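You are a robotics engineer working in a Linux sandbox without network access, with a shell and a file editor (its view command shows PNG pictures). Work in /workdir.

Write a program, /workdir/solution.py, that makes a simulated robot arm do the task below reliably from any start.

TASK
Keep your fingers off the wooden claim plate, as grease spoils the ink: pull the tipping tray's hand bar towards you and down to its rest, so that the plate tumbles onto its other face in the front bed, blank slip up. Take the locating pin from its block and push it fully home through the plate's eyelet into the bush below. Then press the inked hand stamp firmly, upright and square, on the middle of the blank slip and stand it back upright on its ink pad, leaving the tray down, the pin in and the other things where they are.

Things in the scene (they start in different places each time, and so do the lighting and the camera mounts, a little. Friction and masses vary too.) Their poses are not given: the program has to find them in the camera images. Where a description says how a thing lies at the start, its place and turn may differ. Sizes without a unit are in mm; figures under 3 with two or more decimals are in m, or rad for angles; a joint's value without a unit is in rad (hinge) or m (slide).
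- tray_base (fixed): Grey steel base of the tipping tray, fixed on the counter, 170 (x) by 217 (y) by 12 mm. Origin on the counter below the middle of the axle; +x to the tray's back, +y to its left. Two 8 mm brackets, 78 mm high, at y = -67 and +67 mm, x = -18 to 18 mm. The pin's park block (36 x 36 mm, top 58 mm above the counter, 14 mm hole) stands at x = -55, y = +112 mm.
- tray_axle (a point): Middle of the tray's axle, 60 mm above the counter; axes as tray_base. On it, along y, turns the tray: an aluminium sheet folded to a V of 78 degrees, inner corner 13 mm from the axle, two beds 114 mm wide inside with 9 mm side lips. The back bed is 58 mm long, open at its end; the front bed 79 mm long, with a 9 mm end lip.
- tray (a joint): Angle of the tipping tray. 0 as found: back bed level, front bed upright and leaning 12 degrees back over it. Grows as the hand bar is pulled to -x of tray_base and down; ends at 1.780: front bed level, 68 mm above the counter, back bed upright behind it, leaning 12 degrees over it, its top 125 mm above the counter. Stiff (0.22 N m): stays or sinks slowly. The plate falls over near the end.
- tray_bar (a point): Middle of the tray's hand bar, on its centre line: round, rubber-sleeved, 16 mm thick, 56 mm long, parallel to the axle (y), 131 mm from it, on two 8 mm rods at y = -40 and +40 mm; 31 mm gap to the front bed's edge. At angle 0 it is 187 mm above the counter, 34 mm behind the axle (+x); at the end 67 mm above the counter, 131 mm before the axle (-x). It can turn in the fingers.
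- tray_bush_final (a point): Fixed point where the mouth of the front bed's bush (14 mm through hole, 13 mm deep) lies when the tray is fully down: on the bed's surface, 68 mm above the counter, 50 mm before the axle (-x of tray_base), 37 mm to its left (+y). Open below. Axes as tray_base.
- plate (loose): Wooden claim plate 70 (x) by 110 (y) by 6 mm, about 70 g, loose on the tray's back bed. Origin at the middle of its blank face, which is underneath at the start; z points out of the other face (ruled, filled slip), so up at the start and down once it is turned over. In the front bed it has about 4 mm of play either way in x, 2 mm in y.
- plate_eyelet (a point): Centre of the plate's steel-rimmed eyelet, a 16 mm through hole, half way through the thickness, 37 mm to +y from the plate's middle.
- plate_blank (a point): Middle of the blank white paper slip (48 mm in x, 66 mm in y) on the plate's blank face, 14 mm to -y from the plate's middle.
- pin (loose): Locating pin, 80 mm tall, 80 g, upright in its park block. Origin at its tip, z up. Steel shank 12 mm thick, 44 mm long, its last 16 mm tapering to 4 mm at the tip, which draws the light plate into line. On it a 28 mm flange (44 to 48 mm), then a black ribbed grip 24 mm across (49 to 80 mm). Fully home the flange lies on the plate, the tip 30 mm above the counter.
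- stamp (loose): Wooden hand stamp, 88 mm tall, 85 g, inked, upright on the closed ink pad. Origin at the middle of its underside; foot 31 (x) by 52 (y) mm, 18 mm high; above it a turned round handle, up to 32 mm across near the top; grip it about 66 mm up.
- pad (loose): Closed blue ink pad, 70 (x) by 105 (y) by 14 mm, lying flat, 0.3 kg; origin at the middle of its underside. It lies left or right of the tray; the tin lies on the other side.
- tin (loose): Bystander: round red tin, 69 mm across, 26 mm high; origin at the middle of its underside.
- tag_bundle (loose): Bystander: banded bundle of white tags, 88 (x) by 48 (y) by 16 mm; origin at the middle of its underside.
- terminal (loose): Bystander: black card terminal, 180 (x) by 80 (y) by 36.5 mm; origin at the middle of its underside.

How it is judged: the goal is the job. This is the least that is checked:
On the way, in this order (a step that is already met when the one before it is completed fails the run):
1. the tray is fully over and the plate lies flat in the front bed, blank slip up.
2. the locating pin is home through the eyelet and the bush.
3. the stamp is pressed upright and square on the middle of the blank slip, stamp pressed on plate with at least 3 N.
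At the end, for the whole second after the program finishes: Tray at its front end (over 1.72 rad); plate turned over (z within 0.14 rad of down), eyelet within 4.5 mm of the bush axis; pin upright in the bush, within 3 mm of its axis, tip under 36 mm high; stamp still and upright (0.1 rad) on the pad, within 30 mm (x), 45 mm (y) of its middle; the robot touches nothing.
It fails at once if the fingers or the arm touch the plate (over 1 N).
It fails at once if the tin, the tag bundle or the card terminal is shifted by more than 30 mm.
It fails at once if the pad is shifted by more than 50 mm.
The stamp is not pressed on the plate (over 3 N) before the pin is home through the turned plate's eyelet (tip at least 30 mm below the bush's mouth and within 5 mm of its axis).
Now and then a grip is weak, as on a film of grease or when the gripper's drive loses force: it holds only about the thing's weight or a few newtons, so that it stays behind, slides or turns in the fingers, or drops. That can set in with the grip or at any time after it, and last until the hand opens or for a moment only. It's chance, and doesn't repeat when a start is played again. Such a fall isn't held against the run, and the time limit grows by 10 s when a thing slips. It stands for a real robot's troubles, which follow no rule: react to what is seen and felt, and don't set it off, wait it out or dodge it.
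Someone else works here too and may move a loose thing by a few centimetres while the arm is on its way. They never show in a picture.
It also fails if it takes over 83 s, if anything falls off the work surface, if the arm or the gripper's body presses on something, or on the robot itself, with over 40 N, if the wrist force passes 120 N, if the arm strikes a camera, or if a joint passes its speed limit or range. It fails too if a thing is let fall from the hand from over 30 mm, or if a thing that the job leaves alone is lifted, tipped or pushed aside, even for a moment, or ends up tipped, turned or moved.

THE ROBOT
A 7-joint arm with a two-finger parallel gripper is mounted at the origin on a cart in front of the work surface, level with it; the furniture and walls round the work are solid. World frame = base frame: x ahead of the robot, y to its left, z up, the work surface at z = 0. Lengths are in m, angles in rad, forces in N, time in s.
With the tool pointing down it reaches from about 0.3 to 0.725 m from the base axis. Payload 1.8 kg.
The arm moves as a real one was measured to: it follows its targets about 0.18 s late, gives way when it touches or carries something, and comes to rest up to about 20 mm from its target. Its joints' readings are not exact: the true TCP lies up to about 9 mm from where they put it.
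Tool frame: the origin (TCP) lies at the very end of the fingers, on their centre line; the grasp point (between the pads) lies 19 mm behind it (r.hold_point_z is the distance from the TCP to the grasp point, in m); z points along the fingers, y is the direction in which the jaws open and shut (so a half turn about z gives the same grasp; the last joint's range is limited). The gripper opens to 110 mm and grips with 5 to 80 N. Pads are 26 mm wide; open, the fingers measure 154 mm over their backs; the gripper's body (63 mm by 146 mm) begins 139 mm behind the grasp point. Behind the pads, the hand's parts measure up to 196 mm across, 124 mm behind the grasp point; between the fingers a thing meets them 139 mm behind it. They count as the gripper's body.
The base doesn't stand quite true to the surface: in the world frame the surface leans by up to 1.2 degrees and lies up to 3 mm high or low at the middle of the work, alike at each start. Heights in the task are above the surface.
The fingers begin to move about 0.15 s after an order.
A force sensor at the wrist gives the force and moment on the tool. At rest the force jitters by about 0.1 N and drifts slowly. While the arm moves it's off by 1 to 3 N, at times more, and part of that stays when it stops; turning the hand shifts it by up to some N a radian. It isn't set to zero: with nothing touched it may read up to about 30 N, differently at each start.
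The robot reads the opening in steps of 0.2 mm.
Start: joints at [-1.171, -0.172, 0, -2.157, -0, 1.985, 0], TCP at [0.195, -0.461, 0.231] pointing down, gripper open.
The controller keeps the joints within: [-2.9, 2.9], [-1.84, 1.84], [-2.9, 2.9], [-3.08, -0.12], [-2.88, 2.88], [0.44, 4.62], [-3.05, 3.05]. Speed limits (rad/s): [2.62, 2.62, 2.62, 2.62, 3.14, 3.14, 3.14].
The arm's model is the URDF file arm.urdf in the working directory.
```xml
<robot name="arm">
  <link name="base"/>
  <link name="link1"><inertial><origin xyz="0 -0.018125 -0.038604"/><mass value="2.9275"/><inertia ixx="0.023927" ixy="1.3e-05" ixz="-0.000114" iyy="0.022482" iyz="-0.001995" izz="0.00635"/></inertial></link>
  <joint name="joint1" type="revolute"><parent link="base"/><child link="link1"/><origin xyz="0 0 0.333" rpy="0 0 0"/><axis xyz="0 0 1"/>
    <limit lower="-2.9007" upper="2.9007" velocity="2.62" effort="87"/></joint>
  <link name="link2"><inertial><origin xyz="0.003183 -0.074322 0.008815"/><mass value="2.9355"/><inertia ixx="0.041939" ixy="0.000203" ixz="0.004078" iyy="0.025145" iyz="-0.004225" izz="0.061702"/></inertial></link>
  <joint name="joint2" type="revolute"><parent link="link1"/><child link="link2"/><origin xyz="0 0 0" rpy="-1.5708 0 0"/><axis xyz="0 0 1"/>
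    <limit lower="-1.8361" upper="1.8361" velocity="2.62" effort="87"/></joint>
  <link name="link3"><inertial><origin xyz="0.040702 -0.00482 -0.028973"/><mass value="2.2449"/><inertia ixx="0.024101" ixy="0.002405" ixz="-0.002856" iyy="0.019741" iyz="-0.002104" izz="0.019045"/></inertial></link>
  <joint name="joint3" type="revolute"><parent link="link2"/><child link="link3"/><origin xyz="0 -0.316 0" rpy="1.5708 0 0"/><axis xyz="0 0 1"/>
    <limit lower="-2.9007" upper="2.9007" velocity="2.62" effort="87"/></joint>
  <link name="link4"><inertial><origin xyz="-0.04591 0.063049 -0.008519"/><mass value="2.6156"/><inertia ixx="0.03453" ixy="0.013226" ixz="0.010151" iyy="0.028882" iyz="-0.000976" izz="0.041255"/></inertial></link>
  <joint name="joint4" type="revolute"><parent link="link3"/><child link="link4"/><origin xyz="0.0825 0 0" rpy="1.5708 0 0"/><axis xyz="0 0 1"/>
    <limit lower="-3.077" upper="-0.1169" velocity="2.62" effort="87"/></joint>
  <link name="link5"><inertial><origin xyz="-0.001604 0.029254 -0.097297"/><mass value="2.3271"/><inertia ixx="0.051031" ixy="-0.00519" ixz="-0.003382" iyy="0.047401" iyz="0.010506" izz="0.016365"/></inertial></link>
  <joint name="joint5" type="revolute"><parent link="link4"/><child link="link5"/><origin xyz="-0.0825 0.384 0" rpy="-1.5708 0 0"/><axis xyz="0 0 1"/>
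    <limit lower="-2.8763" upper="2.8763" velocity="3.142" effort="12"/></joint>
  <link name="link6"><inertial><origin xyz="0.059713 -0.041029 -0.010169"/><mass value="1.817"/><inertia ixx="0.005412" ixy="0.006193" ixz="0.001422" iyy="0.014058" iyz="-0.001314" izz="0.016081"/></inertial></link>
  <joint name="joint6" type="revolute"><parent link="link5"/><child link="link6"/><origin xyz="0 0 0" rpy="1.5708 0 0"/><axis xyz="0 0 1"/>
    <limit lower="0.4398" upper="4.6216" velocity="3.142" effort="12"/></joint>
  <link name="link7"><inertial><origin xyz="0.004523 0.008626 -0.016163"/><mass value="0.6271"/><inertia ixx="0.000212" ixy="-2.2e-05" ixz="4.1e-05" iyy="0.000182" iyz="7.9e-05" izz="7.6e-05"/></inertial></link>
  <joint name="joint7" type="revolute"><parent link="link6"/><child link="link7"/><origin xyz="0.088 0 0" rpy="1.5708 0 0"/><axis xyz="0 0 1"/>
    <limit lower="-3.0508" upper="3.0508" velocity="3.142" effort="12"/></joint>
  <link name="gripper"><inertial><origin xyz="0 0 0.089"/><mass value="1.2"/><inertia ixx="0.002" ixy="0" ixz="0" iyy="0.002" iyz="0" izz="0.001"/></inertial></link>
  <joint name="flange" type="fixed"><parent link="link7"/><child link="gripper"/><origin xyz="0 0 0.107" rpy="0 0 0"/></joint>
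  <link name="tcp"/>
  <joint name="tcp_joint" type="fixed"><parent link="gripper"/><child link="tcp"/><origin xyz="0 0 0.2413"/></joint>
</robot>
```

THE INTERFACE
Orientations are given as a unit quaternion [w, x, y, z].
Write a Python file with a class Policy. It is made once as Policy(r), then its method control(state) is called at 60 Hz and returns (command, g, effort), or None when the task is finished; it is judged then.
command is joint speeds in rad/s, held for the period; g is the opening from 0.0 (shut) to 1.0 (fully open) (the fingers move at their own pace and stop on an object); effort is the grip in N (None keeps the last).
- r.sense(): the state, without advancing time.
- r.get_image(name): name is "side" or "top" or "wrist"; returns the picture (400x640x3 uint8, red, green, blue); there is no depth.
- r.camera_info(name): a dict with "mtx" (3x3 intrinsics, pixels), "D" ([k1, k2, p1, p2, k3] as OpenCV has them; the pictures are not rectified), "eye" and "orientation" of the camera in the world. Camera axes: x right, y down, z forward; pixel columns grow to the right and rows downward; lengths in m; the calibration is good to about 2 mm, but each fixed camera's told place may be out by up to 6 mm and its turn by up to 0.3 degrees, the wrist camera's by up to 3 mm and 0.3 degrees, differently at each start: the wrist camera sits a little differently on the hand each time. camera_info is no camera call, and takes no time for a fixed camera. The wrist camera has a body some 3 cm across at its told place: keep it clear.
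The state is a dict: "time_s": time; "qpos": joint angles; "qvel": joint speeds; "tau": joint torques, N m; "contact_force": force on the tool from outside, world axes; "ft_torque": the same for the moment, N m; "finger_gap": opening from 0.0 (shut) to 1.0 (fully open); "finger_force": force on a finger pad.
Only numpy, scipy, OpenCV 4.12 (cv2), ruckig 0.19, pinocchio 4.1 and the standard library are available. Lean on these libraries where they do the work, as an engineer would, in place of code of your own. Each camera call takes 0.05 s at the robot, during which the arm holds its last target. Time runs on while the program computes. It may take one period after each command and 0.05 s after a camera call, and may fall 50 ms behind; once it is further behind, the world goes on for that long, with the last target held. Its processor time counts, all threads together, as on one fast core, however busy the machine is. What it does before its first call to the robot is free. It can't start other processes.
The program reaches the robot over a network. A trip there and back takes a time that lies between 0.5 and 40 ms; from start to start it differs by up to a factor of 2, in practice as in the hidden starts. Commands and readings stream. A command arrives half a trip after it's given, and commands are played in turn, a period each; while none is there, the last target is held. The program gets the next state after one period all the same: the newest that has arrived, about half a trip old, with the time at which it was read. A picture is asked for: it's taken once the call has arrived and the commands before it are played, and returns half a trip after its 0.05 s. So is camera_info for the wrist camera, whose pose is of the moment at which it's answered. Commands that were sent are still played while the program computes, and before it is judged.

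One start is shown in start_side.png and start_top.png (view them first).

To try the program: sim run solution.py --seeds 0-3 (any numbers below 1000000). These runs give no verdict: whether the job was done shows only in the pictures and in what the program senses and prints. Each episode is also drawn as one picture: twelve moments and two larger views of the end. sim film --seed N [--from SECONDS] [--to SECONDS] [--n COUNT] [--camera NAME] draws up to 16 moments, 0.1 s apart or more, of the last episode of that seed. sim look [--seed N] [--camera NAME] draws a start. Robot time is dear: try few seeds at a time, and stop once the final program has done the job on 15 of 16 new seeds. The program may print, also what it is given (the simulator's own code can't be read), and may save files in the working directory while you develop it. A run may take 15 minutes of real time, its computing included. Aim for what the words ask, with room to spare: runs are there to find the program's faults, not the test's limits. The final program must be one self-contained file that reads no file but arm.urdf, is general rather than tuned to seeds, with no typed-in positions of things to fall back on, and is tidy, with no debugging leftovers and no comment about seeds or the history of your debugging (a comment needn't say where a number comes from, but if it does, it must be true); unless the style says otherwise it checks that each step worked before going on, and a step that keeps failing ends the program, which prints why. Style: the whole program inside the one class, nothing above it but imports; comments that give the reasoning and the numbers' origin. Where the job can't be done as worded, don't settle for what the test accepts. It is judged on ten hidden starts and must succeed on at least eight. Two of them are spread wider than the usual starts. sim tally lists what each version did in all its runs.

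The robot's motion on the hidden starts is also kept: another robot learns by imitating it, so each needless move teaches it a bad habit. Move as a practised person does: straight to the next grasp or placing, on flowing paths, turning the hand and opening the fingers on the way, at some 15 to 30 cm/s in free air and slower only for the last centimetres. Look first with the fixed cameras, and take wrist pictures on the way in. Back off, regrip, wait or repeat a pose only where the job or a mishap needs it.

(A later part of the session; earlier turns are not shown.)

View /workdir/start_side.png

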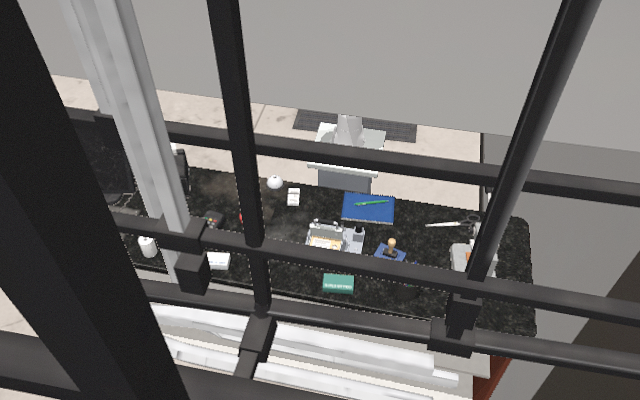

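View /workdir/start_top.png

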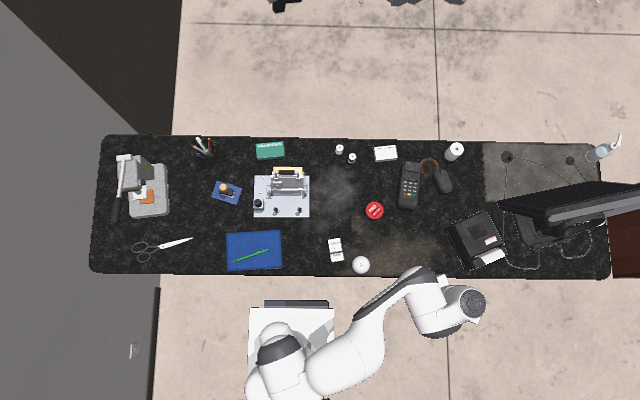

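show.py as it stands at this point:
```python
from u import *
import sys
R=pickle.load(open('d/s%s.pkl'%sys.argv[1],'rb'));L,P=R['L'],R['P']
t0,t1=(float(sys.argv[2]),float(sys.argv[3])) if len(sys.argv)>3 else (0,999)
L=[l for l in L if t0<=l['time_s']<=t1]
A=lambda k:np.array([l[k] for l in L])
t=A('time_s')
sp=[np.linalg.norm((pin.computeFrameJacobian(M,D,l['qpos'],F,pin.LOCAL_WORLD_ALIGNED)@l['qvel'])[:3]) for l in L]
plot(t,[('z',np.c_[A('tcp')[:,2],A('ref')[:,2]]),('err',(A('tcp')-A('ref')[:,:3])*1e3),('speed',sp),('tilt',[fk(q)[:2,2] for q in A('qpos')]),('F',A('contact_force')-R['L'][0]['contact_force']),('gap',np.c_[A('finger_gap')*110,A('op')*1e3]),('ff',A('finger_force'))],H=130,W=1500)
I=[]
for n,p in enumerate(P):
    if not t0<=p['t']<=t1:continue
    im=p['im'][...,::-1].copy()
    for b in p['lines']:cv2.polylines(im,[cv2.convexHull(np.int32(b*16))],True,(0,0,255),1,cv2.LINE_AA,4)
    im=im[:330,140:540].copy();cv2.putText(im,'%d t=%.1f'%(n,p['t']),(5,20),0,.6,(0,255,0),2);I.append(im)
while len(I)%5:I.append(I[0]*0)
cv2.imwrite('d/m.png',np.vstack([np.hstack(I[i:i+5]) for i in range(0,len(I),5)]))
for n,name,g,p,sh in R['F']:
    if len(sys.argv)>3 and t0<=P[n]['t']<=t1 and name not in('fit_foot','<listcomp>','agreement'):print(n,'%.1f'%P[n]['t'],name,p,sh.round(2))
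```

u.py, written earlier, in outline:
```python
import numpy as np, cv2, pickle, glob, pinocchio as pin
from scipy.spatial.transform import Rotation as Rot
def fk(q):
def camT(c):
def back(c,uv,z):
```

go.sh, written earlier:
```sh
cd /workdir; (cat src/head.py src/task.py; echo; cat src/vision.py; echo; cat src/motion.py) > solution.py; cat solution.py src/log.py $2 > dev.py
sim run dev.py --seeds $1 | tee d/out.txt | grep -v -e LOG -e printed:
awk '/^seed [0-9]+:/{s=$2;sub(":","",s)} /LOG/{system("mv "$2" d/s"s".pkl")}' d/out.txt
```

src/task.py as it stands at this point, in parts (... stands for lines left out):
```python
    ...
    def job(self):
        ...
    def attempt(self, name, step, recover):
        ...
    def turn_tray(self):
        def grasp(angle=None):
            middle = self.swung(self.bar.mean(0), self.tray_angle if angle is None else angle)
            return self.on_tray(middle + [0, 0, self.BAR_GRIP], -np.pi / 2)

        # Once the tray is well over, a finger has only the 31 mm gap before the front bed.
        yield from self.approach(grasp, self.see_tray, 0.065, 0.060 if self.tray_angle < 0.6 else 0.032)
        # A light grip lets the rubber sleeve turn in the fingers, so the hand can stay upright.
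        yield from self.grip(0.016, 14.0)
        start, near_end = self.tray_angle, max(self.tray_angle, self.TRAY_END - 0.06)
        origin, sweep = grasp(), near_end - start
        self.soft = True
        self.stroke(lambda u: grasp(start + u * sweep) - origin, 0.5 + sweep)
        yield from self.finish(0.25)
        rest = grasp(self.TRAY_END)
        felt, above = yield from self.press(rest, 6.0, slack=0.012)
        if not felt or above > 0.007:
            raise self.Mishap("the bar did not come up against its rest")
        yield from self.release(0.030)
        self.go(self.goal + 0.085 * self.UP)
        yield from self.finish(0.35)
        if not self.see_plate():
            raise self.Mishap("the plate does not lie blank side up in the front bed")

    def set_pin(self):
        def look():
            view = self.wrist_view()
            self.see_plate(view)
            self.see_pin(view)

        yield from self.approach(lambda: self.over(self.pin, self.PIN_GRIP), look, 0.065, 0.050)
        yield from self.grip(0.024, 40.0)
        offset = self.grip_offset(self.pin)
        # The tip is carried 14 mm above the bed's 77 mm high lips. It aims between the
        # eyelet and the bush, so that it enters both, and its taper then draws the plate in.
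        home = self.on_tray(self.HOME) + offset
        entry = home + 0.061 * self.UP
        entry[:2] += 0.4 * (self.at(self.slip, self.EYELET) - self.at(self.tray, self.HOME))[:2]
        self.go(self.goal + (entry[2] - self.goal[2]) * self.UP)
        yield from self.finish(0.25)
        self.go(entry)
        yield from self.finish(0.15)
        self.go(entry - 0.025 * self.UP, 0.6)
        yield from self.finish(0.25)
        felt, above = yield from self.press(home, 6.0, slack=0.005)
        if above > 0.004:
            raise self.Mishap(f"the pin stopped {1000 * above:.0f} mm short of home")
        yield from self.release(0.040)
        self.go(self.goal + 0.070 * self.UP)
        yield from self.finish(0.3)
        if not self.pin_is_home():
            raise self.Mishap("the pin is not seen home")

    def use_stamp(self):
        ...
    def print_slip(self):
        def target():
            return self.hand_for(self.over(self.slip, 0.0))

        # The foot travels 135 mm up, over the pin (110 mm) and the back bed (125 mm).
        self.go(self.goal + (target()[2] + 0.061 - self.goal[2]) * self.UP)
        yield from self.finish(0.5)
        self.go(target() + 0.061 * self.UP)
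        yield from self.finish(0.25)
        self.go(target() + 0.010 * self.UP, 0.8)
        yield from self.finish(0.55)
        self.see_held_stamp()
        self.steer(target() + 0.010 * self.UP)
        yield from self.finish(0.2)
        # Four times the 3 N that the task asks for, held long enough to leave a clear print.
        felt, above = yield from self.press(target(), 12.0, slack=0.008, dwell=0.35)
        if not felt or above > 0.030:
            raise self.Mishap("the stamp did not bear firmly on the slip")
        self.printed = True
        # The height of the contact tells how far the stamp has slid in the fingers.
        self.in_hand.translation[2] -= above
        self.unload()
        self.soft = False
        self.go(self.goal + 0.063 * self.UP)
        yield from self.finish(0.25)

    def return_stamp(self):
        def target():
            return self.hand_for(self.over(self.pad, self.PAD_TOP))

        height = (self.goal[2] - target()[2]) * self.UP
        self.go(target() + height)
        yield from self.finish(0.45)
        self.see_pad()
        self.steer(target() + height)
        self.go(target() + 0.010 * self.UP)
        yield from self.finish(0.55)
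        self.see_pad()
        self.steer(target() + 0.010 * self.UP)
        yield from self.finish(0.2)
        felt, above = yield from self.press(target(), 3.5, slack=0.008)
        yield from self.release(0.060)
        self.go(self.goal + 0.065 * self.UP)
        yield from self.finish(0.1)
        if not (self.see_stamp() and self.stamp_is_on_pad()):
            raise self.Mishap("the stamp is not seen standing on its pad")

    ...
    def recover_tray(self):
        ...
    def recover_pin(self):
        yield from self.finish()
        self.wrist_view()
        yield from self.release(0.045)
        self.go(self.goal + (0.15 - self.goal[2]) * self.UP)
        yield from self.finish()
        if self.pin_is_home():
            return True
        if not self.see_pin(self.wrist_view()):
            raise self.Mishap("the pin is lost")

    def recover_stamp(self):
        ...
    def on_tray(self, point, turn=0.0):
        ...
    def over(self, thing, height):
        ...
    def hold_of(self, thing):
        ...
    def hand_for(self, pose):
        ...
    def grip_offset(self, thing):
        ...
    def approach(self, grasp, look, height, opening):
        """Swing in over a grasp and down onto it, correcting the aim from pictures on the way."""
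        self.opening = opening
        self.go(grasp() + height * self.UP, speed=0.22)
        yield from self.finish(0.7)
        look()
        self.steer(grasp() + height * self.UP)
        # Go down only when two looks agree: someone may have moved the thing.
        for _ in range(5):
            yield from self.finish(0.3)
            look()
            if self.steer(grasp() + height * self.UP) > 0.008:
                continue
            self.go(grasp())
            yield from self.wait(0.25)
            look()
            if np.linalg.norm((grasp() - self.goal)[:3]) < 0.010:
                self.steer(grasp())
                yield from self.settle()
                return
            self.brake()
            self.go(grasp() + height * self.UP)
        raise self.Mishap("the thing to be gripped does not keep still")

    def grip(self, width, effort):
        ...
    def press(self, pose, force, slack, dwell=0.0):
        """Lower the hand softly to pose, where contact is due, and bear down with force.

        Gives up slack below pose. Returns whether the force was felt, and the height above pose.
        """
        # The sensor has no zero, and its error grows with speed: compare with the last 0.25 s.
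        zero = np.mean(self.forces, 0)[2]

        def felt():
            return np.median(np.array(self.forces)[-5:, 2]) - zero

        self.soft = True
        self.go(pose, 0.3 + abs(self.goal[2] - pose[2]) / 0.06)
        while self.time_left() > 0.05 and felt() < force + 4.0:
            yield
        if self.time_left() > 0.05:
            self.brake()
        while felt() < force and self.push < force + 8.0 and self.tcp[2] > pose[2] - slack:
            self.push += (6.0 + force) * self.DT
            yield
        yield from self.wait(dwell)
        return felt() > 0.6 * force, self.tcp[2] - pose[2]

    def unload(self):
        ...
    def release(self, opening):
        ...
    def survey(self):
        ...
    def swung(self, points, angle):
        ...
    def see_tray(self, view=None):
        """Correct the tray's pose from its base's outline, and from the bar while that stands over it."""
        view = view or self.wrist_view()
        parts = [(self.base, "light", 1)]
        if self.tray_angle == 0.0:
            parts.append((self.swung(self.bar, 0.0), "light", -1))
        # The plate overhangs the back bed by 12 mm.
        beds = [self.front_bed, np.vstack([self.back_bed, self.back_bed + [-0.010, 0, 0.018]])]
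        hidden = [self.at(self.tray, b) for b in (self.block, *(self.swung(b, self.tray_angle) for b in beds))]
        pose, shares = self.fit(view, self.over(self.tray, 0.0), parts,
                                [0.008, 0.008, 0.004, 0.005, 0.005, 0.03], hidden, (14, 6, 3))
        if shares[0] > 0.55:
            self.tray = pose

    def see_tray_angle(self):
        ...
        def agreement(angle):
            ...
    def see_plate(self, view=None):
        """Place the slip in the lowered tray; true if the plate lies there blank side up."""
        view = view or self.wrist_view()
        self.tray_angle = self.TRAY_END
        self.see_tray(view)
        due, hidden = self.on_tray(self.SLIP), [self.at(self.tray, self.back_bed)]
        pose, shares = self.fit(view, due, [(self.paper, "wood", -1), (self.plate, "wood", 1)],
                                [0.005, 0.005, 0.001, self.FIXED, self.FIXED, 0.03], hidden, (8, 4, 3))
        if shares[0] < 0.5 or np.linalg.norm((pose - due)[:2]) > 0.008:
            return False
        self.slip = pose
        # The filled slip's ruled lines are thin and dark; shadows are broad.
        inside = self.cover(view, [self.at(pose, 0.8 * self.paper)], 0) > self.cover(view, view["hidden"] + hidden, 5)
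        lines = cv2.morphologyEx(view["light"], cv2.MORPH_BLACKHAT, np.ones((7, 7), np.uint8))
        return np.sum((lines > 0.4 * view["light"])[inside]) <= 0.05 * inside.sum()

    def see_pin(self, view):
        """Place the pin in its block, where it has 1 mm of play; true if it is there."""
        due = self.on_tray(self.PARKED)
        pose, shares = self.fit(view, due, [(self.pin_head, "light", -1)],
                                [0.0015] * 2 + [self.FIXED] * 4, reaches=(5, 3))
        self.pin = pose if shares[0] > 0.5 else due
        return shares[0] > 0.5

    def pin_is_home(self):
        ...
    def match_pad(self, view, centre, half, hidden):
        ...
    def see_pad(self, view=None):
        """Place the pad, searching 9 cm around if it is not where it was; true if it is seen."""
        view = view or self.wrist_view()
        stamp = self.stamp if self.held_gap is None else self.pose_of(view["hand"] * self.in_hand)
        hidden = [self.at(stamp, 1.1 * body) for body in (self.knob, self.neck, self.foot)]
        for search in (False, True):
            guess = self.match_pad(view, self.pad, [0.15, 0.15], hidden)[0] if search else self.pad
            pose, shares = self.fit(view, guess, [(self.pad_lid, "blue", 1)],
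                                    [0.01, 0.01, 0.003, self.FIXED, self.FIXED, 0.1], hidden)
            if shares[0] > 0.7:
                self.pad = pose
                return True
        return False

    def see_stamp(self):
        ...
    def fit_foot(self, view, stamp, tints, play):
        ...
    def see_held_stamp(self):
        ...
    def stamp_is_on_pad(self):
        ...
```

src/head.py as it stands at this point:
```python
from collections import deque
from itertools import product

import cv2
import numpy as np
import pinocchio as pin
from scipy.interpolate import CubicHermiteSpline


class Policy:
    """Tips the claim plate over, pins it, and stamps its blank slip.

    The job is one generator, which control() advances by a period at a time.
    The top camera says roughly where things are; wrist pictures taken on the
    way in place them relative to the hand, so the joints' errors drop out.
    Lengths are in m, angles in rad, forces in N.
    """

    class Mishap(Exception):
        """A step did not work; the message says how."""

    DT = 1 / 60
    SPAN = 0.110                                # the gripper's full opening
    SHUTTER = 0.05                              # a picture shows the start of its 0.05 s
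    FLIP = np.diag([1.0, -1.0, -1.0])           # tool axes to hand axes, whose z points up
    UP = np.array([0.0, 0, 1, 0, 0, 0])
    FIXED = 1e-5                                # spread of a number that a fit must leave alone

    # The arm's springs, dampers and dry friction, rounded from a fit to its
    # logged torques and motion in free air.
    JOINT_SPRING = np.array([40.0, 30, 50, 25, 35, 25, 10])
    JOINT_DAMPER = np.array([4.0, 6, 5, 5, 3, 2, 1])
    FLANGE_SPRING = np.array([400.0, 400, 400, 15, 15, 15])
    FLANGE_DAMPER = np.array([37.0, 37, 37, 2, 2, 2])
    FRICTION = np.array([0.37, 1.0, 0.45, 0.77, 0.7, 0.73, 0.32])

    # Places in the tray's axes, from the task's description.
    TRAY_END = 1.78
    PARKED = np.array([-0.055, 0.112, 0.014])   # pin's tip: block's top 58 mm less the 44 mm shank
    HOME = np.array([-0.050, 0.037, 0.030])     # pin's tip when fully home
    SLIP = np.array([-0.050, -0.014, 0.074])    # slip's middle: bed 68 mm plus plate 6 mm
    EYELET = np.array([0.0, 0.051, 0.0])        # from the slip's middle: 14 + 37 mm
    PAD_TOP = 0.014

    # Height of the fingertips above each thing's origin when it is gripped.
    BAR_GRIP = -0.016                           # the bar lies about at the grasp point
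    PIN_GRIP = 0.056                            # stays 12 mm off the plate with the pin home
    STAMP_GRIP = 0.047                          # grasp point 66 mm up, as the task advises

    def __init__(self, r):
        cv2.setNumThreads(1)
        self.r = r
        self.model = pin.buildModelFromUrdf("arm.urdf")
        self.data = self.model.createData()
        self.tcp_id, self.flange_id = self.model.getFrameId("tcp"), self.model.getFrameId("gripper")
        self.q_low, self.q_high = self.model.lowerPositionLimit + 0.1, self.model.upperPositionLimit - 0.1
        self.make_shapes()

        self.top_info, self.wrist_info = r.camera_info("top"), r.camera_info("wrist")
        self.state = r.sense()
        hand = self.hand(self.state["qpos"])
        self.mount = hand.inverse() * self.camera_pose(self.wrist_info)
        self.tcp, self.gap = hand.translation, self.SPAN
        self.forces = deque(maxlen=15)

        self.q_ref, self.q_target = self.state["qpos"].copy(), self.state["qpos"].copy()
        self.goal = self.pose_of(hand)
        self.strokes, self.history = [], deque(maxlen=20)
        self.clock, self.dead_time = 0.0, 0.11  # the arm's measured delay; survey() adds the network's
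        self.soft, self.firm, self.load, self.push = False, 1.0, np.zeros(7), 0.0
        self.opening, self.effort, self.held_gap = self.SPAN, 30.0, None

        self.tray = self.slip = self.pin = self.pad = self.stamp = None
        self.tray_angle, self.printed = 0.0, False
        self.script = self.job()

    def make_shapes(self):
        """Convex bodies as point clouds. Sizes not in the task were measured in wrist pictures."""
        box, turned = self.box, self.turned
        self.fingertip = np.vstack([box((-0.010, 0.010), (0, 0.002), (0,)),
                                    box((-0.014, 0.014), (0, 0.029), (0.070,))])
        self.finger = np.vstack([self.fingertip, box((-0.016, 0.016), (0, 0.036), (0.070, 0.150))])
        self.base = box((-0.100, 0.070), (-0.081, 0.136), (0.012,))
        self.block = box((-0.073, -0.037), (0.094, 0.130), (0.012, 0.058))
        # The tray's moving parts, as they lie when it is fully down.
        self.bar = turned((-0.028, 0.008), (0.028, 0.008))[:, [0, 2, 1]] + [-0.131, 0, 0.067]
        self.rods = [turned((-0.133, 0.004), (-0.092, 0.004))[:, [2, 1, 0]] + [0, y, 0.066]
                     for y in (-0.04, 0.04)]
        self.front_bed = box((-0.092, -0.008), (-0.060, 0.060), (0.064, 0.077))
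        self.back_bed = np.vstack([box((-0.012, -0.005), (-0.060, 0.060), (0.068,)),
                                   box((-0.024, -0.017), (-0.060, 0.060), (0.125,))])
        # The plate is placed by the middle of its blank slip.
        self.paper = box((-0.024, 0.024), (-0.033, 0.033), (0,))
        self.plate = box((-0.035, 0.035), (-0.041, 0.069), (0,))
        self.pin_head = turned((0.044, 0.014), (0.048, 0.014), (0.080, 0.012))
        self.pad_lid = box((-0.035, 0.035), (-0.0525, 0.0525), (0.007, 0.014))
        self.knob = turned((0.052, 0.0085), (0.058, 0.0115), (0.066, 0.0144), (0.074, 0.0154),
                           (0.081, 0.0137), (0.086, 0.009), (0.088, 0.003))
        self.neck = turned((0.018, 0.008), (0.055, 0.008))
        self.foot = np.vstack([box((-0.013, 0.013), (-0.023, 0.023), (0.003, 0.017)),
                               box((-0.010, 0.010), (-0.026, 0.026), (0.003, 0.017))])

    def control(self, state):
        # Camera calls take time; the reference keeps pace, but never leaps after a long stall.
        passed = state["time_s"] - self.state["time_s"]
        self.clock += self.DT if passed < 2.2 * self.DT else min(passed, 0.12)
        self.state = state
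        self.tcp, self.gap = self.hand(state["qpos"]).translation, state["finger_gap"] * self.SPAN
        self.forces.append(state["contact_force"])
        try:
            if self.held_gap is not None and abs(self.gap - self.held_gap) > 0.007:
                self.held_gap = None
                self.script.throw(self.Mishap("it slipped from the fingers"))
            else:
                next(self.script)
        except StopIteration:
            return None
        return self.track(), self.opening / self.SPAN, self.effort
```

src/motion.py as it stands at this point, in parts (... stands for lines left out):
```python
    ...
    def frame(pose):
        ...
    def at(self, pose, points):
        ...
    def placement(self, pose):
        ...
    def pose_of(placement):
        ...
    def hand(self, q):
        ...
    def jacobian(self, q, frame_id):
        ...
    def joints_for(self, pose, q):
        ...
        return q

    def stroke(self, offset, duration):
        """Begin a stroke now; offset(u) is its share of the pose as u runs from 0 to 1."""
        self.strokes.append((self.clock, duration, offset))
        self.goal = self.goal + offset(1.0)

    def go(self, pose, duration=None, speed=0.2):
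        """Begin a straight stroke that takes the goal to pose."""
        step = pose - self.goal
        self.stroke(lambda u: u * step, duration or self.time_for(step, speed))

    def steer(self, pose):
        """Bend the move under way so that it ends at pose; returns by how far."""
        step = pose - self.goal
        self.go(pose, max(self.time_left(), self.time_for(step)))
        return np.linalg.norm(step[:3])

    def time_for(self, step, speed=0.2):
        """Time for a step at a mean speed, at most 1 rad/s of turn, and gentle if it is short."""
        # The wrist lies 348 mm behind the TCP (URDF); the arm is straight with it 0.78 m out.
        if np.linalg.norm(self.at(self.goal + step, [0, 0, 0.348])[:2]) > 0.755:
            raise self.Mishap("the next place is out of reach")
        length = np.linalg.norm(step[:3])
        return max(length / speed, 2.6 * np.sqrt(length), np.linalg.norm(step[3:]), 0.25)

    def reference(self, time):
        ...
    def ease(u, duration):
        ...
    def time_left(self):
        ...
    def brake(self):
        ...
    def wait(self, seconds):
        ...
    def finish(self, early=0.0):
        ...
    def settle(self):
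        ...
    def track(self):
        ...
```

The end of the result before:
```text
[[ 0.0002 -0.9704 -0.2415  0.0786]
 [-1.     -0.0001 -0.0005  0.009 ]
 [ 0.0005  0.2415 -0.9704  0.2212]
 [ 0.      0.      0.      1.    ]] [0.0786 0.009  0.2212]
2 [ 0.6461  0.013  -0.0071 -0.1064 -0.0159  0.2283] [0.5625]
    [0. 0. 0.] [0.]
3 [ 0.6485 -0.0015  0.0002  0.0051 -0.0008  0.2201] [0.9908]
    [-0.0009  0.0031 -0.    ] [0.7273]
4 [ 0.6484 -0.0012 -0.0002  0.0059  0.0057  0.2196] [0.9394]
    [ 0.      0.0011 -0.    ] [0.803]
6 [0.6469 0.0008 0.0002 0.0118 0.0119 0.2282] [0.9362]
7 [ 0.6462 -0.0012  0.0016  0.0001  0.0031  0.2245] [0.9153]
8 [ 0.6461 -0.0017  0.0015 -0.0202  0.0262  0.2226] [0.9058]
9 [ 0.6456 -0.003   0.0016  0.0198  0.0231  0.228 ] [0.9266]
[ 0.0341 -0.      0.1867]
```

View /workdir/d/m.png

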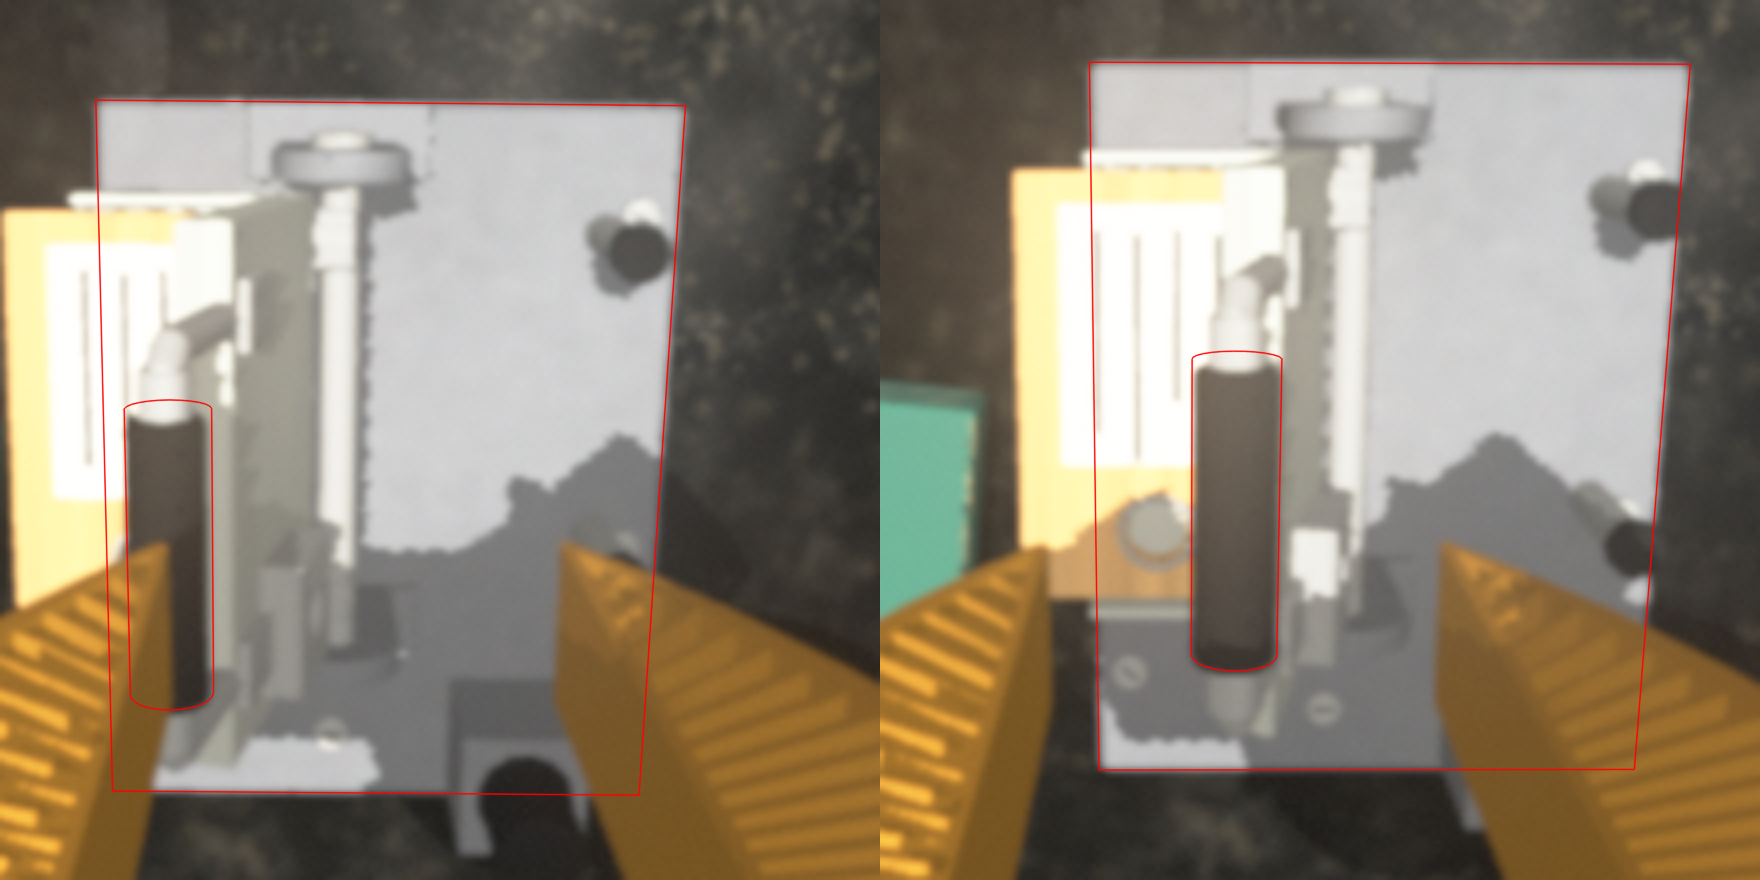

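```bash
cd /workdir; cat > ed.py <<'E'
def rep(f,*pairs):
    t=open('/workdir/src/'+f).read()
    for a,b in zip(pairs[::2],pairs[1::2]):
        if isinstance(a,tuple):
            i=t.index(a[0]);j=t.index(a[1],i) if a[1] else len(t);t=t[:i]+b+t[j:]
        else:
            assert t.count(a)==1,(t.count(a),a);t=t.replace(a,b)
    open('/workdir/src/'+f,'w').write(t)
E
python3 - <<'E'
from ed import rep
rep('task.py',
('''        """Correct the tray's pose from''','        # The plate overhangs'),'''        """Correct the tray's pose from its base's outline against the dark counter."""
        view = view or self.wrist_view()
''',
"self.over(self.tray, 0.0), parts,",'self.over(self.tray, 0.0), [(self.base, "light", 1)],',
("        # The filled slip's ruled","    def see_pin"),"        return True\n\n",
'true if the plate lies there blank side up."""','true if the plate lies flat there, and so has tumbled."""',
("        self.go(pose, 0.3 + abs","        yield from self.wait(dwell)"),'''        floor = pose - slack * self.UP
        self.go(floor, 0.5 + abs(self.goal[2] - floor[2]) / 0.08)
        # Near pose 3 N means contact; higher up it may be a taper finding its hole.
        while self.time_left() > 0.0 and felt() < (3.0 if self.tcp[2] < pose[2] + 0.005 else force + 3.0):
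            yield
        self.brake()
        while felt() < 0.8 * force and self.push < force + 6.0 and self.tcp[2] > floor[2] - 0.001:
            self.push += (3.0 * force if self.push < 0.8 * force else 12.0) * self.DT
            yield
''',
"height * self.UP, speed=0.22)\n        yield from self.finish(0.7)","height * self.UP)\n        yield from self.finish(0.8)",
"            yield from self.finish(0.3)\n            look()","            yield from self.finish(0.42)\n            look()",
"yield from self.wait(0.25)","yield from self.wait(0.3)",
'''        rest = grasp(self.TRAY_END)
''','''        # As it turns, the sleeve rolls a few millimetres up between the pads.
        rest = grasp(self.TRAY_END) - 0.005 * self.UP
''',
"above > 0.007","above > 0.011",
"        yield from self.finish(0.25)\n        # As","        yield from self.finish(0.4)\n        # As",
"0.085 * self.UP)\n        yield from self.finish(0.35)","0.085 * self.UP)\n        yield from self.finish(0.45)",
"0.070 * self.UP)\n        yield from self.finish(0.3)","0.070 * self.UP)\n        yield from self.finish(0.35)",
"self.UP)\n        yield from self.finish(0.25)\n        self.go(entry)\n        yield from self.finish(0.15)","self.UP)\n        yield from self.finish(0.3)\n        self.go(entry)\n        yield from self.finish(0.2)",
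"0.6)\n        yield from self.finish(0.25)","0.6)\n        yield from self.finish(0.4)",
"slack=0.005","slack=0.004",
"        yield from self.finish(0.25)\n        self.go(target() + 0.010 * self.UP, 0.8)\n        yield from self.finish(0.55)","        yield from self.finish(0.35)\n        self.go(target() + 0.010 * self.UP, 0.85)\n        yield from self.finish(0.55)",
"        yield from self.finish(0.2)\n        # Four","        yield from self.finish(0.3)\n        # Four",
"        yield from self.finish(0.2)\n        felt, above = yield from self.press(target(), 3.5","        yield from self.finish(0.3)\n        felt, above = yield from self.press(target(), 3.5",
"0.063 * self.UP)\n        yield from self.finish(0.25)","0.063 * self.UP)\n        yield from self.finish(0.33)",
)
rep('head.py',"BAR_GRIP = -0.016                           # the bar lies about at the grasp point","BAR_GRIP = -0.014                           # the tips reach 6 mm past the bar")
rep('motion.py',"duration=None, speed=0.2","duration=None","self.time_for(step, speed)","self.time_for(step)","step, speed=0.2","step",
"at a mean speed, at most 1 rad/s of turn, and gentle if it is short","that peaks at 0.28 m/s, or less if it is short, and turns at 1 rad/s",
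"max(length / speed, 2.6 * np.sqrt(length), np","max(0.6 + length / 0.28 if length > 0.17 else 2.9 * np.sqrt(length), np")
E
bash go.sh 2-7
```

```text
seed 2: ran (22.71 s, 0.05 s of it while the program computed)
  peaks (forces smoothed over 0.04 s; joint_speed as a share of its limit): {'wrist_N': 13.43, 'joint_speed': 0.54}
    press t=5.8 True err [ 1.8  0.7 -2.3] push 0.0 F [-2.8  0.2  8.8]
    press t=11.3 True err [-0.3  0.8 -0.9] push 6.1 F [0.2 2.9 5.5]
    press t=17.5 True err [ 1.1 -0.9  1.5] push 10.6 F [-1.   1.  13.4]
    press t=20.2 True err [-0.2 -1.  -2.5] push 0.0 F [-0.2  1.6  4. ]
    Done: the plate is turned, pinned and stamped, and the stamp is back on its pad.
seed 3: ran (26.65 s, 0.05 s of it while the program computed)
  peaks (forces smoothed over 0.04 s; joint_speed as a share of its limit): {'wrist_N': 13.27, 'joint_speed': 0.55}
    press t=5.9 True err [ 0.8  1.9 -3.3] push 0.0 F [-3.6  2.1  6. ]
    press t=11.5 True err [-0.6 -0.1 -1. ] push 6.5 F [-0.4  2.   5.4]
    press t=20.0 True err [1.7 0.6 2.4] push 10.2 F [-0.5  1.5 14. ]
    press t=24.1 True err [-0.6  1.  -3.3] push 4.4 F [-0.3 -0.6  3.2]
    Done: the plate is turned, pinned and stamped, and the stamp is back on its pad.
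seed 4: ran (24.46 s, 0.07 s of it while the program computed)
  peaks (forces smoothed over 0.04 s; joint_speed as a share of its limit): {'wrist_N': 13.84, 'joint_speed': 0.58}
    press t=6.4 True err [-1.7  3.5 -3.5] push 0.6 F [-3.5 -0.4  6.3]
    press t=11.9 True err [-0.1 -0.3 -0.9] push 6.1 F [-0.2  2.6  5.6]
    press t=18.7 True err [0.9 1.6 2. ] push 10.4 F [-1.2  2.4 13.7]
    press t=21.9 True err [ 0.6  1.2 -2.9] push 3.6 F [0.  0.5 3.3]
    Done: the plate is turned, pinned and stamped, and the stamp is back on its pad.
seed 5: ran (25.86 s)
  peaks (forces smoothed over 0.04 s; joint_speed as a share of its limit): {'wrist_N': 15.32, 'joint_speed': 0.56}
    press t=6.3 True err [-0.1  1.8 -3. ] push 0.0 F [-3.1 -0.1  5.3]
    press t=11.8 True err [ 0.1  0.6 -1. ] push 6.5 F [0.  3.  5.4]
    press t=19.5 True err [ 2.7 -1.2  2.8] push 10.2 F [-1.6 -0.5 15.4]
    press t=23.4 True err [ 0.4 -0.1 -3.7] push 4.6 F [-0.9  0.5  3.3]
    Done: the plate is turned, pinned and stamped, and the stamp is back on its pad.
seed 6: ran (24.12 s)
  peaks (forces smoothed over 0.04 s; joint_speed as a share of its limit): {'wrist_N': 14.01, 'joint_speed': 0.54}
    press t=6.0 True err [-0.1  2.3 -3.4] push 0.3 F [-3.9 -1.2  8.8]
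    press t=11.6 True err [-0.4 -0.  -0.9] push 6.7 F [0.2 2.3 5.4]
    press t=18.4 True err [1.7 0.7 2.7] push 10.4 F [-0.7  1.1 14.2]
    press t=21.7 True err [ 0.7 -1.  -2.8] push 4.0 F [-0.4  0.3  3.3]
    Done: the plate is turned, pinned and stamped, and the stamp is back on its pad.
seed 7: ran (24.36 s)
  peaks (forces smoothed over 0.04 s; joint_speed as a share of its limit): {'wrist_N': 13.35, 'joint_speed': 0.56}
    press t=6.3 True err [-0.3  2.6 -3.1] push 0.0 F [-3.4 -0.7  7.5]
    press t=12.0 True err [-1.1  0.1 -5. ] push 8.1 F [0.8 2.1 6.3]
    press t=19.1 True err [2.6 0.  5.1] push 9.6 F [-0.4  0.7 14.1]
    press t=21.9 True err [ 0.3 -0.5 -3.5] push 0.0 F [-0.8 -1.5  3.2]
    Done: the plate is turned, pinned and stamped, and the stamp is back on its pad.
seed 2 drawn, picture: /workdir/pics/film_12_2.png
seed 3 drawn, picture: /workdir/pics/film_12_3.png
seed 4 drawn, picture: /workdir/pics/film_12_4.png
seed 5 drawn, picture: /workdir/pics/film_12_5.png
seed 6 drawn, picture: /workdir/pics/film_12_6.png
seed 7 drawn, picture: /workdir/pics/film_12_7.png
6 run
```

```bash
cd /workdir; python3 show.py 7 0 99; sim tally | tail -4
```

View /workdir/d/m.png

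View /workdir/d/p.png

```text
0 0.0 survey [ 0.6051  0.0641 -0.     -0.      0.     -0.137 ] [0.86]
1 0.1 survey [ 0.0013  0.0009 -0.0005 -0.      0.     -0.    ] [0.74 1.  ]
2 2.4 see_tray [ 0.6072  0.0572  0.0025  0.0009  0.0001 -0.1374] [0.93]
3 2.8 see_tray [ 0.6087  0.0577  0.0042  0.0007 -0.0001 -0.1386] [1.]
4 3.1 see_tray [ 0.609   0.0581  0.0037  0.0004 -0.0002 -0.1387] [0.97]
5 6.9 see_tray [ 0.6084  0.0629  0.0045  0.0013 -0.0003 -0.1357] [0.91]
5 6.9 see_plate [ 0.5542  0.0571  0.0792  0.     -0.     -0.1348] [0.86 0.94]
6 7.7 see_tray [ 0.6077  0.0614  0.0042  0.0003  0.0002 -0.1353] [0.93]
6 7.7 see_plate [ 0.5529  0.0564  0.0794  0.     -0.     -0.1353] [0.62 1.  ]
6 7.7 see_pin [ 0.5684  0.1809  0.0183 -0.      0.     -0.1353] [0.62]
7 8.1 see_tray [ 0.6093  0.0618  0.0043  0.0002  0.0002 -0.1217] [0.92]
7 8.1 see_plate [ 0.5534  0.0543  0.0787 -0.      0.     -0.1247] [0.71 0.77]
7 8.1 see_pin [ 0.568   0.1812  0.0184 -0.      0.     -0.1217] [0.81]
8 8.4 see_tray [ 0.607   0.0589  0.0043  0.      0.0001 -0.1348] [0.9]
8 8.4 see_plate [ 0.5506  0.0518  0.0786 -0.      0.     -0.1327] [0.72 0.72]
8 8.4 see_pin [ 0.5676  0.178   0.0183 -0.      0.     -0.1348] [1.]
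9 12.7 see_tray [ 0.6065  0.0586  0.0038 -0.0001  0.0002 -0.1343] [0.92]
9 12.7 see_plate [ 0.5517  0.0525  0.078  -0.      0.     -0.1502] [0.61 0.76]
9 12.7 pin_is_home [ 0.5616  0.102   0.0324 -0.     -0.     -0.1343] [0.81]
10 13.3 see_pad [ 0.5162  0.3405  0.001   0.     -0.      0.0384] [0.87]
10 13.3 see_stamp [ 0.5103  0.3446  0.015  -0.      0.      0.0724] [0.66]
10 13.3 FOOT [ 0.5116  0.3426  0.015   0.      0.     -0.0927] [0.76]
11 13.7 see_pad [0.5188 0.3382 0.0068 0.     0.     0.0389] [1.]
12 14.0 see_pad [0.5192 0.3388 0.0099 0.     0.     0.0386] [1.]
12 14.0 see_stamp [ 0.5151  0.3408  0.0239  0.     -0.     -0.0927] [0.89]
12 14.0 FOOT [ 0.5145  0.3412  0.0239 -0.     -0.     -0.1111] [0.8]
13 14.2 see_pad [0.5195 0.3398 0.0104 0.     0.     0.0396] [1.]
13 14.2 see_stamp [ 0.5151  0.3415  0.0244 -0.     -0.     -0.1111] [0.86]
13 14.2 FOOT [ 0.5145  0.3421  0.0244 -0.     -0.     -0.1029] [0.8]
14 14.5 see_pad [0.5193 0.339  0.011  0.     0.     0.0392] [1.]
14 14.5 see_stamp [ 0.5153  0.3409  0.025   0.     -0.     -0.1029] [0.87]
14 14.5 FOOT [ 0.5145  0.3414  0.025  -0.     -0.     -0.1162] [0.75]
15 17.5 FOOT [ 0.5497  0.0539  0.1351 -0.0003  0.0002 -0.1044] [0.97]
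16 20.7 see_pad [0.5199 0.3366 0.0116 0.     0.     0.0421] [0.89]
17 21.1 see_pad [0.52   0.3381 0.0114 0.     0.     0.0395] [1.]
18 22.8 see_pad [0.5194 0.3389 0.0107 0.     0.     0.0397] [0.99]
18 22.8 see_stamp [ 0.5231  0.3369  0.0247  0.     -0.     -0.1162] [0.89]
18 22.8 FOOT [ 0.5219  0.3372  0.0247 -0.     -0.      0.0424] [0.93]
version 5, dev.py: 1 runs, on seeds 0; peak wrist force 2 N, highest fall 0 mm, largest shift of a thing to be left alone 0 mm
version 6, dev.py: 1 runs, on seeds 1; peak wrist force 15 N, highest fall 12 mm, largest shift of a thing to be left alone 0 mm
version 7, dev.py: 6 runs, on seeds 2-7; peak wrist force 15 N, highest fall 14 mm, largest shift of a thing to be left alone 0 mm
The program as it stands hasn't run.
```

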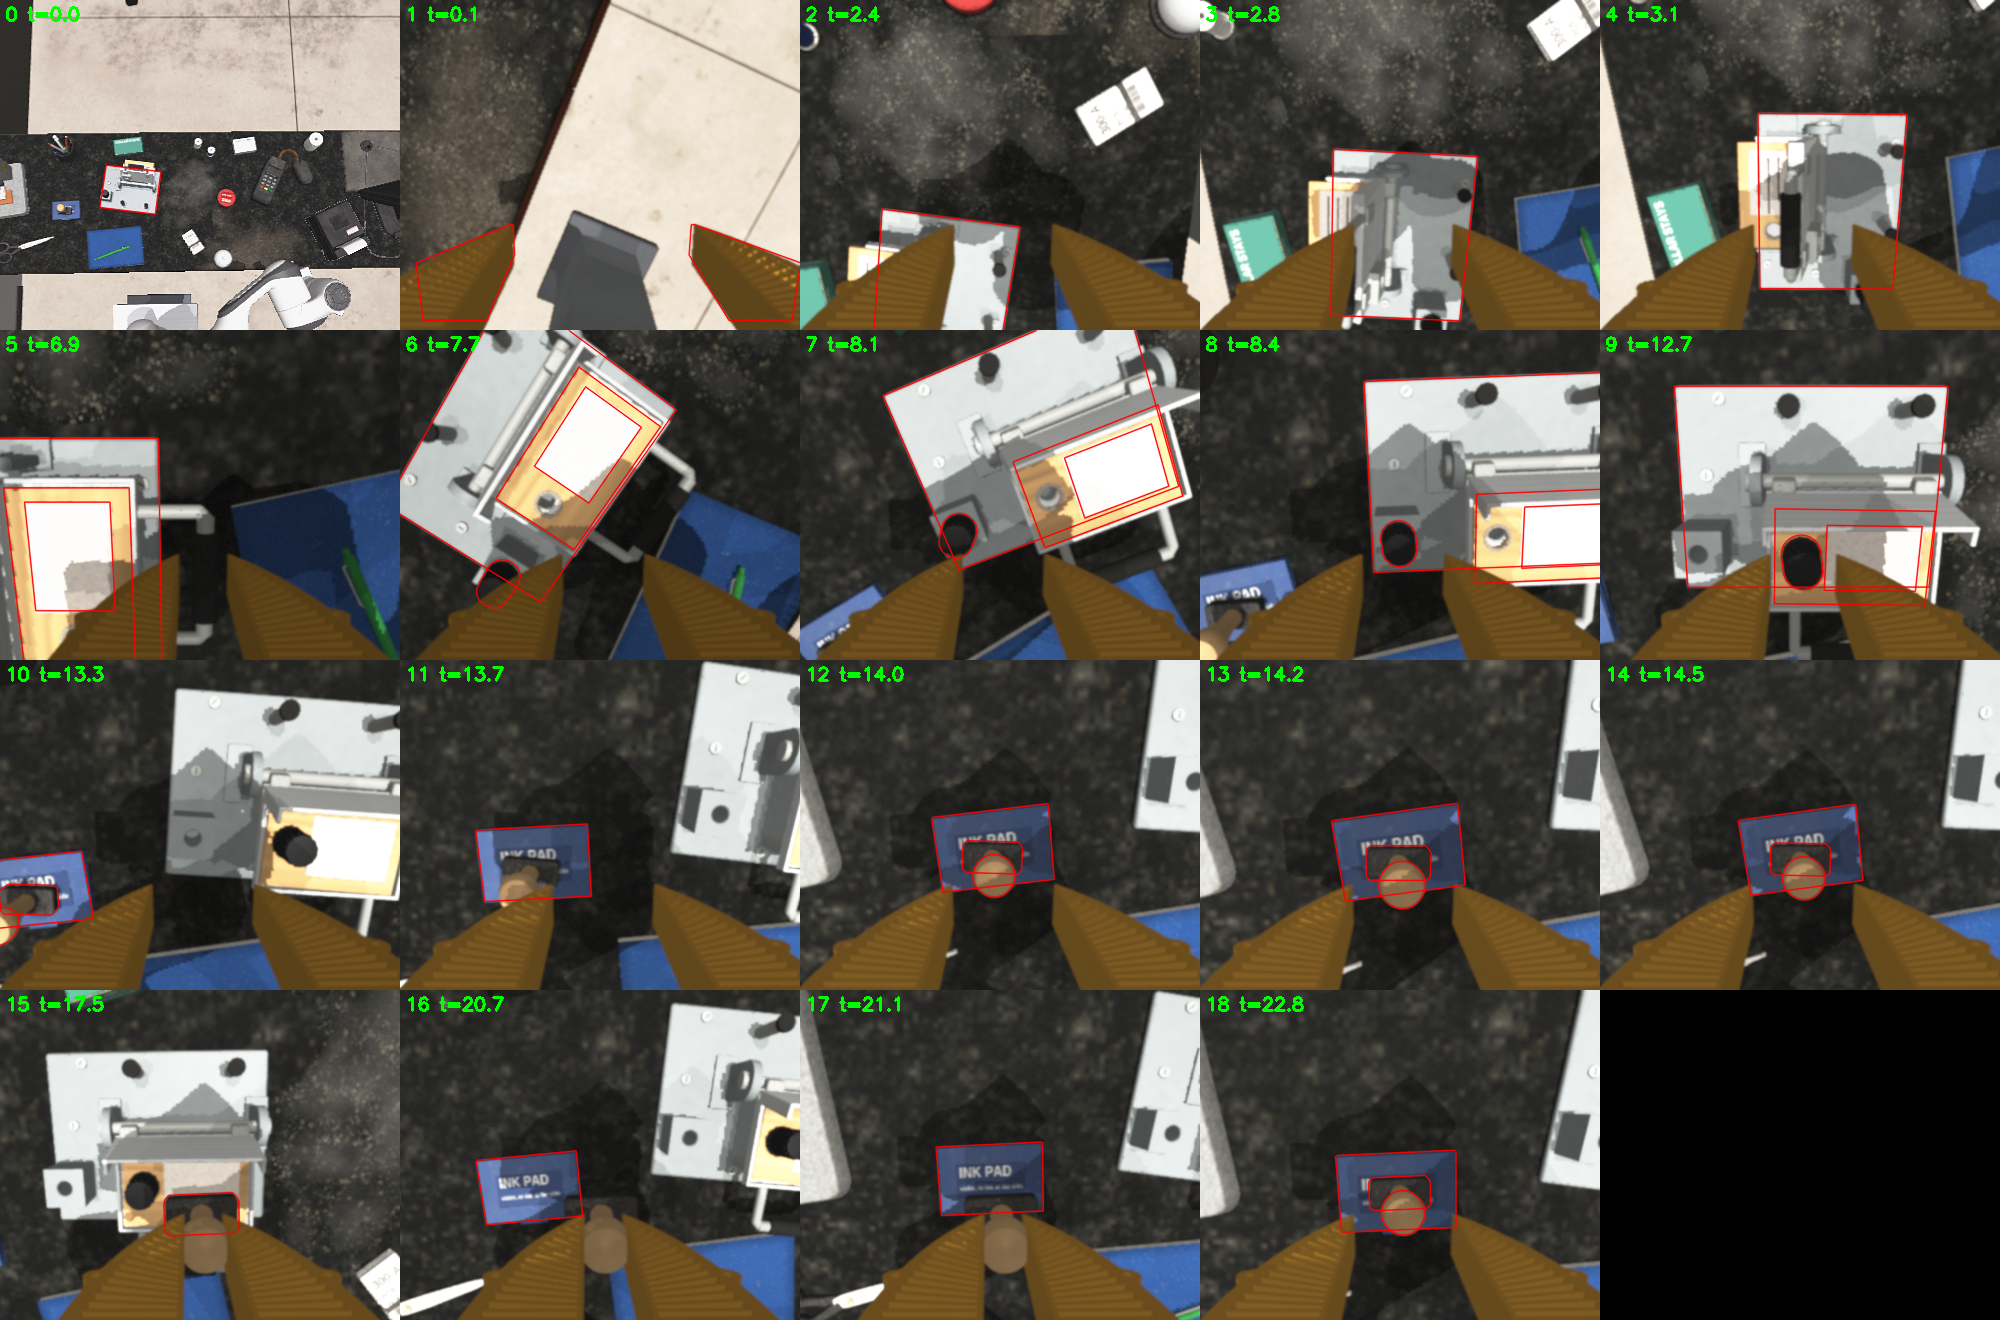

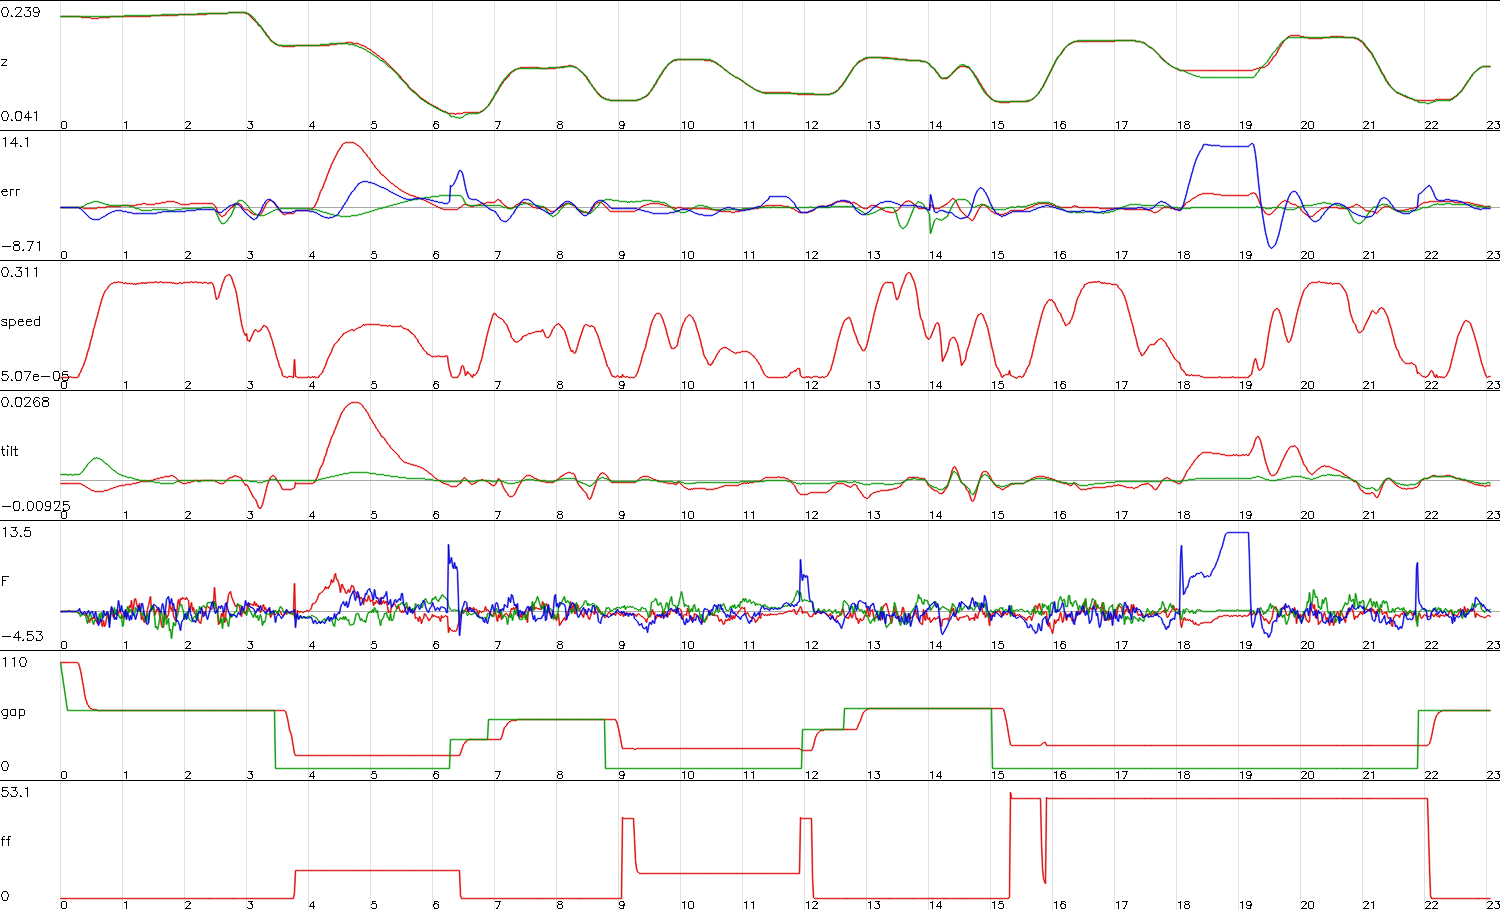

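```bash
cd /workdir; cat > scan.py <<'E'
from u import *
import sys
for k in sys.argv[1:]:
    R=pickle.load(open('d/s%s.pkl'%k,'rb'));L=R['L'];o=[];last=(0,0);on=False
    for l in L:
        if l['op']>0:on=False;continue
        on|=l['finger_force']>5
        c=(l['finger_force'],l['finger_gap']*110)
        if on and (abs(c[0]-last[0])>8 or abs(c[1]-last[1])>1.5):o.append('%.2f:%.0fN/%.1f'%(l['time_s'],*c));last=c
    F=R['F'];pads=[f[3] for f in F if f[1]=='see_pad' and f[4][0]>.7];g=[f[2] for f in F if f[1]=='see_pad']
    print(k,'tips',(F[1][3][:3]*1e3).round(1),F[1][4].round(2),'npic',len(R['P']),'padmove',((pads[-1]-g[0])[:2]*1e3).round() if pads else None,' '.join(o))
E
python3 scan.py 1 2 3 4 5 6 7; sim tally | sed -n 2,4p
```

```text
1 tips [1.2 1.6 0.7] [0.96 1.  ] npic 17 padmove [12. -9.] 3.88:14N/13.5 10.32:40N/20.0 16.28:51N/25.5
2 tips [-0.3  0.3 -0.4] [0.75 0.89] npic 17 padmove [ -7. -11.] 3.34:14N/13.5 8.60:40N/20.0 14.19:51N/25.5
3 tips [ 1.8  0.5 -0.6] [0.76 1.  ] npic 19 padmove [11.  5.] 3.42:14N/13.5 8.72:41N/19.9 15.59:51N/25.5
4 tips [ 3.  -0.3  0.1] [1. 1.] npic 19 padmove [12. -2.] 3.84:14N/13.5 9.12:40N/20.0 15.18:51N/25.5
5 tips [ 3.9 -0.1 -1. ] [0.8  0.89] npic 17 padmove [  6. -11.] 3.79:14N/13.5 9.08:40N/20.0 15.43:51N/25.5
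6 tips [ 1.2 -0.6  0.1] [0.74 0.95] npic 19 padmove [ 1. -6.] 3.51:14N/13.5 8.78:40N/20.0 15.05:51N/25.5
7 tips [ 1.3  0.9 -0.5] [0.74 1.  ] npic 19 padmove [ 5. -5.] 3.79:14N/13.5 9.07:40N/20.0 9.27:30N/18.9 9.28:19N/19.7 11.93:40N/18.7 15.32:53N/24.1 15.82:28N/24.3 15.84:15N/25.6 15.89:7N/26.9 15.91:50N/23.5
version 2, survey.py: 1 runs, on seeds 0; peak wrist force 9 N, highest fall 0 mm, largest shift of a thing to be left alone 0 mm
version 3, dev.py: 1 runs, on seeds 0; peak wrist force 12 N, highest fall 14 mm, largest shift of a thing to be left alone 0 mm
version 4, dev.py: 1 runs, on seeds 0; peak wrist force 13 N, highest fall 0 mm, largest shift of a thing to be left alone 0 mm
```

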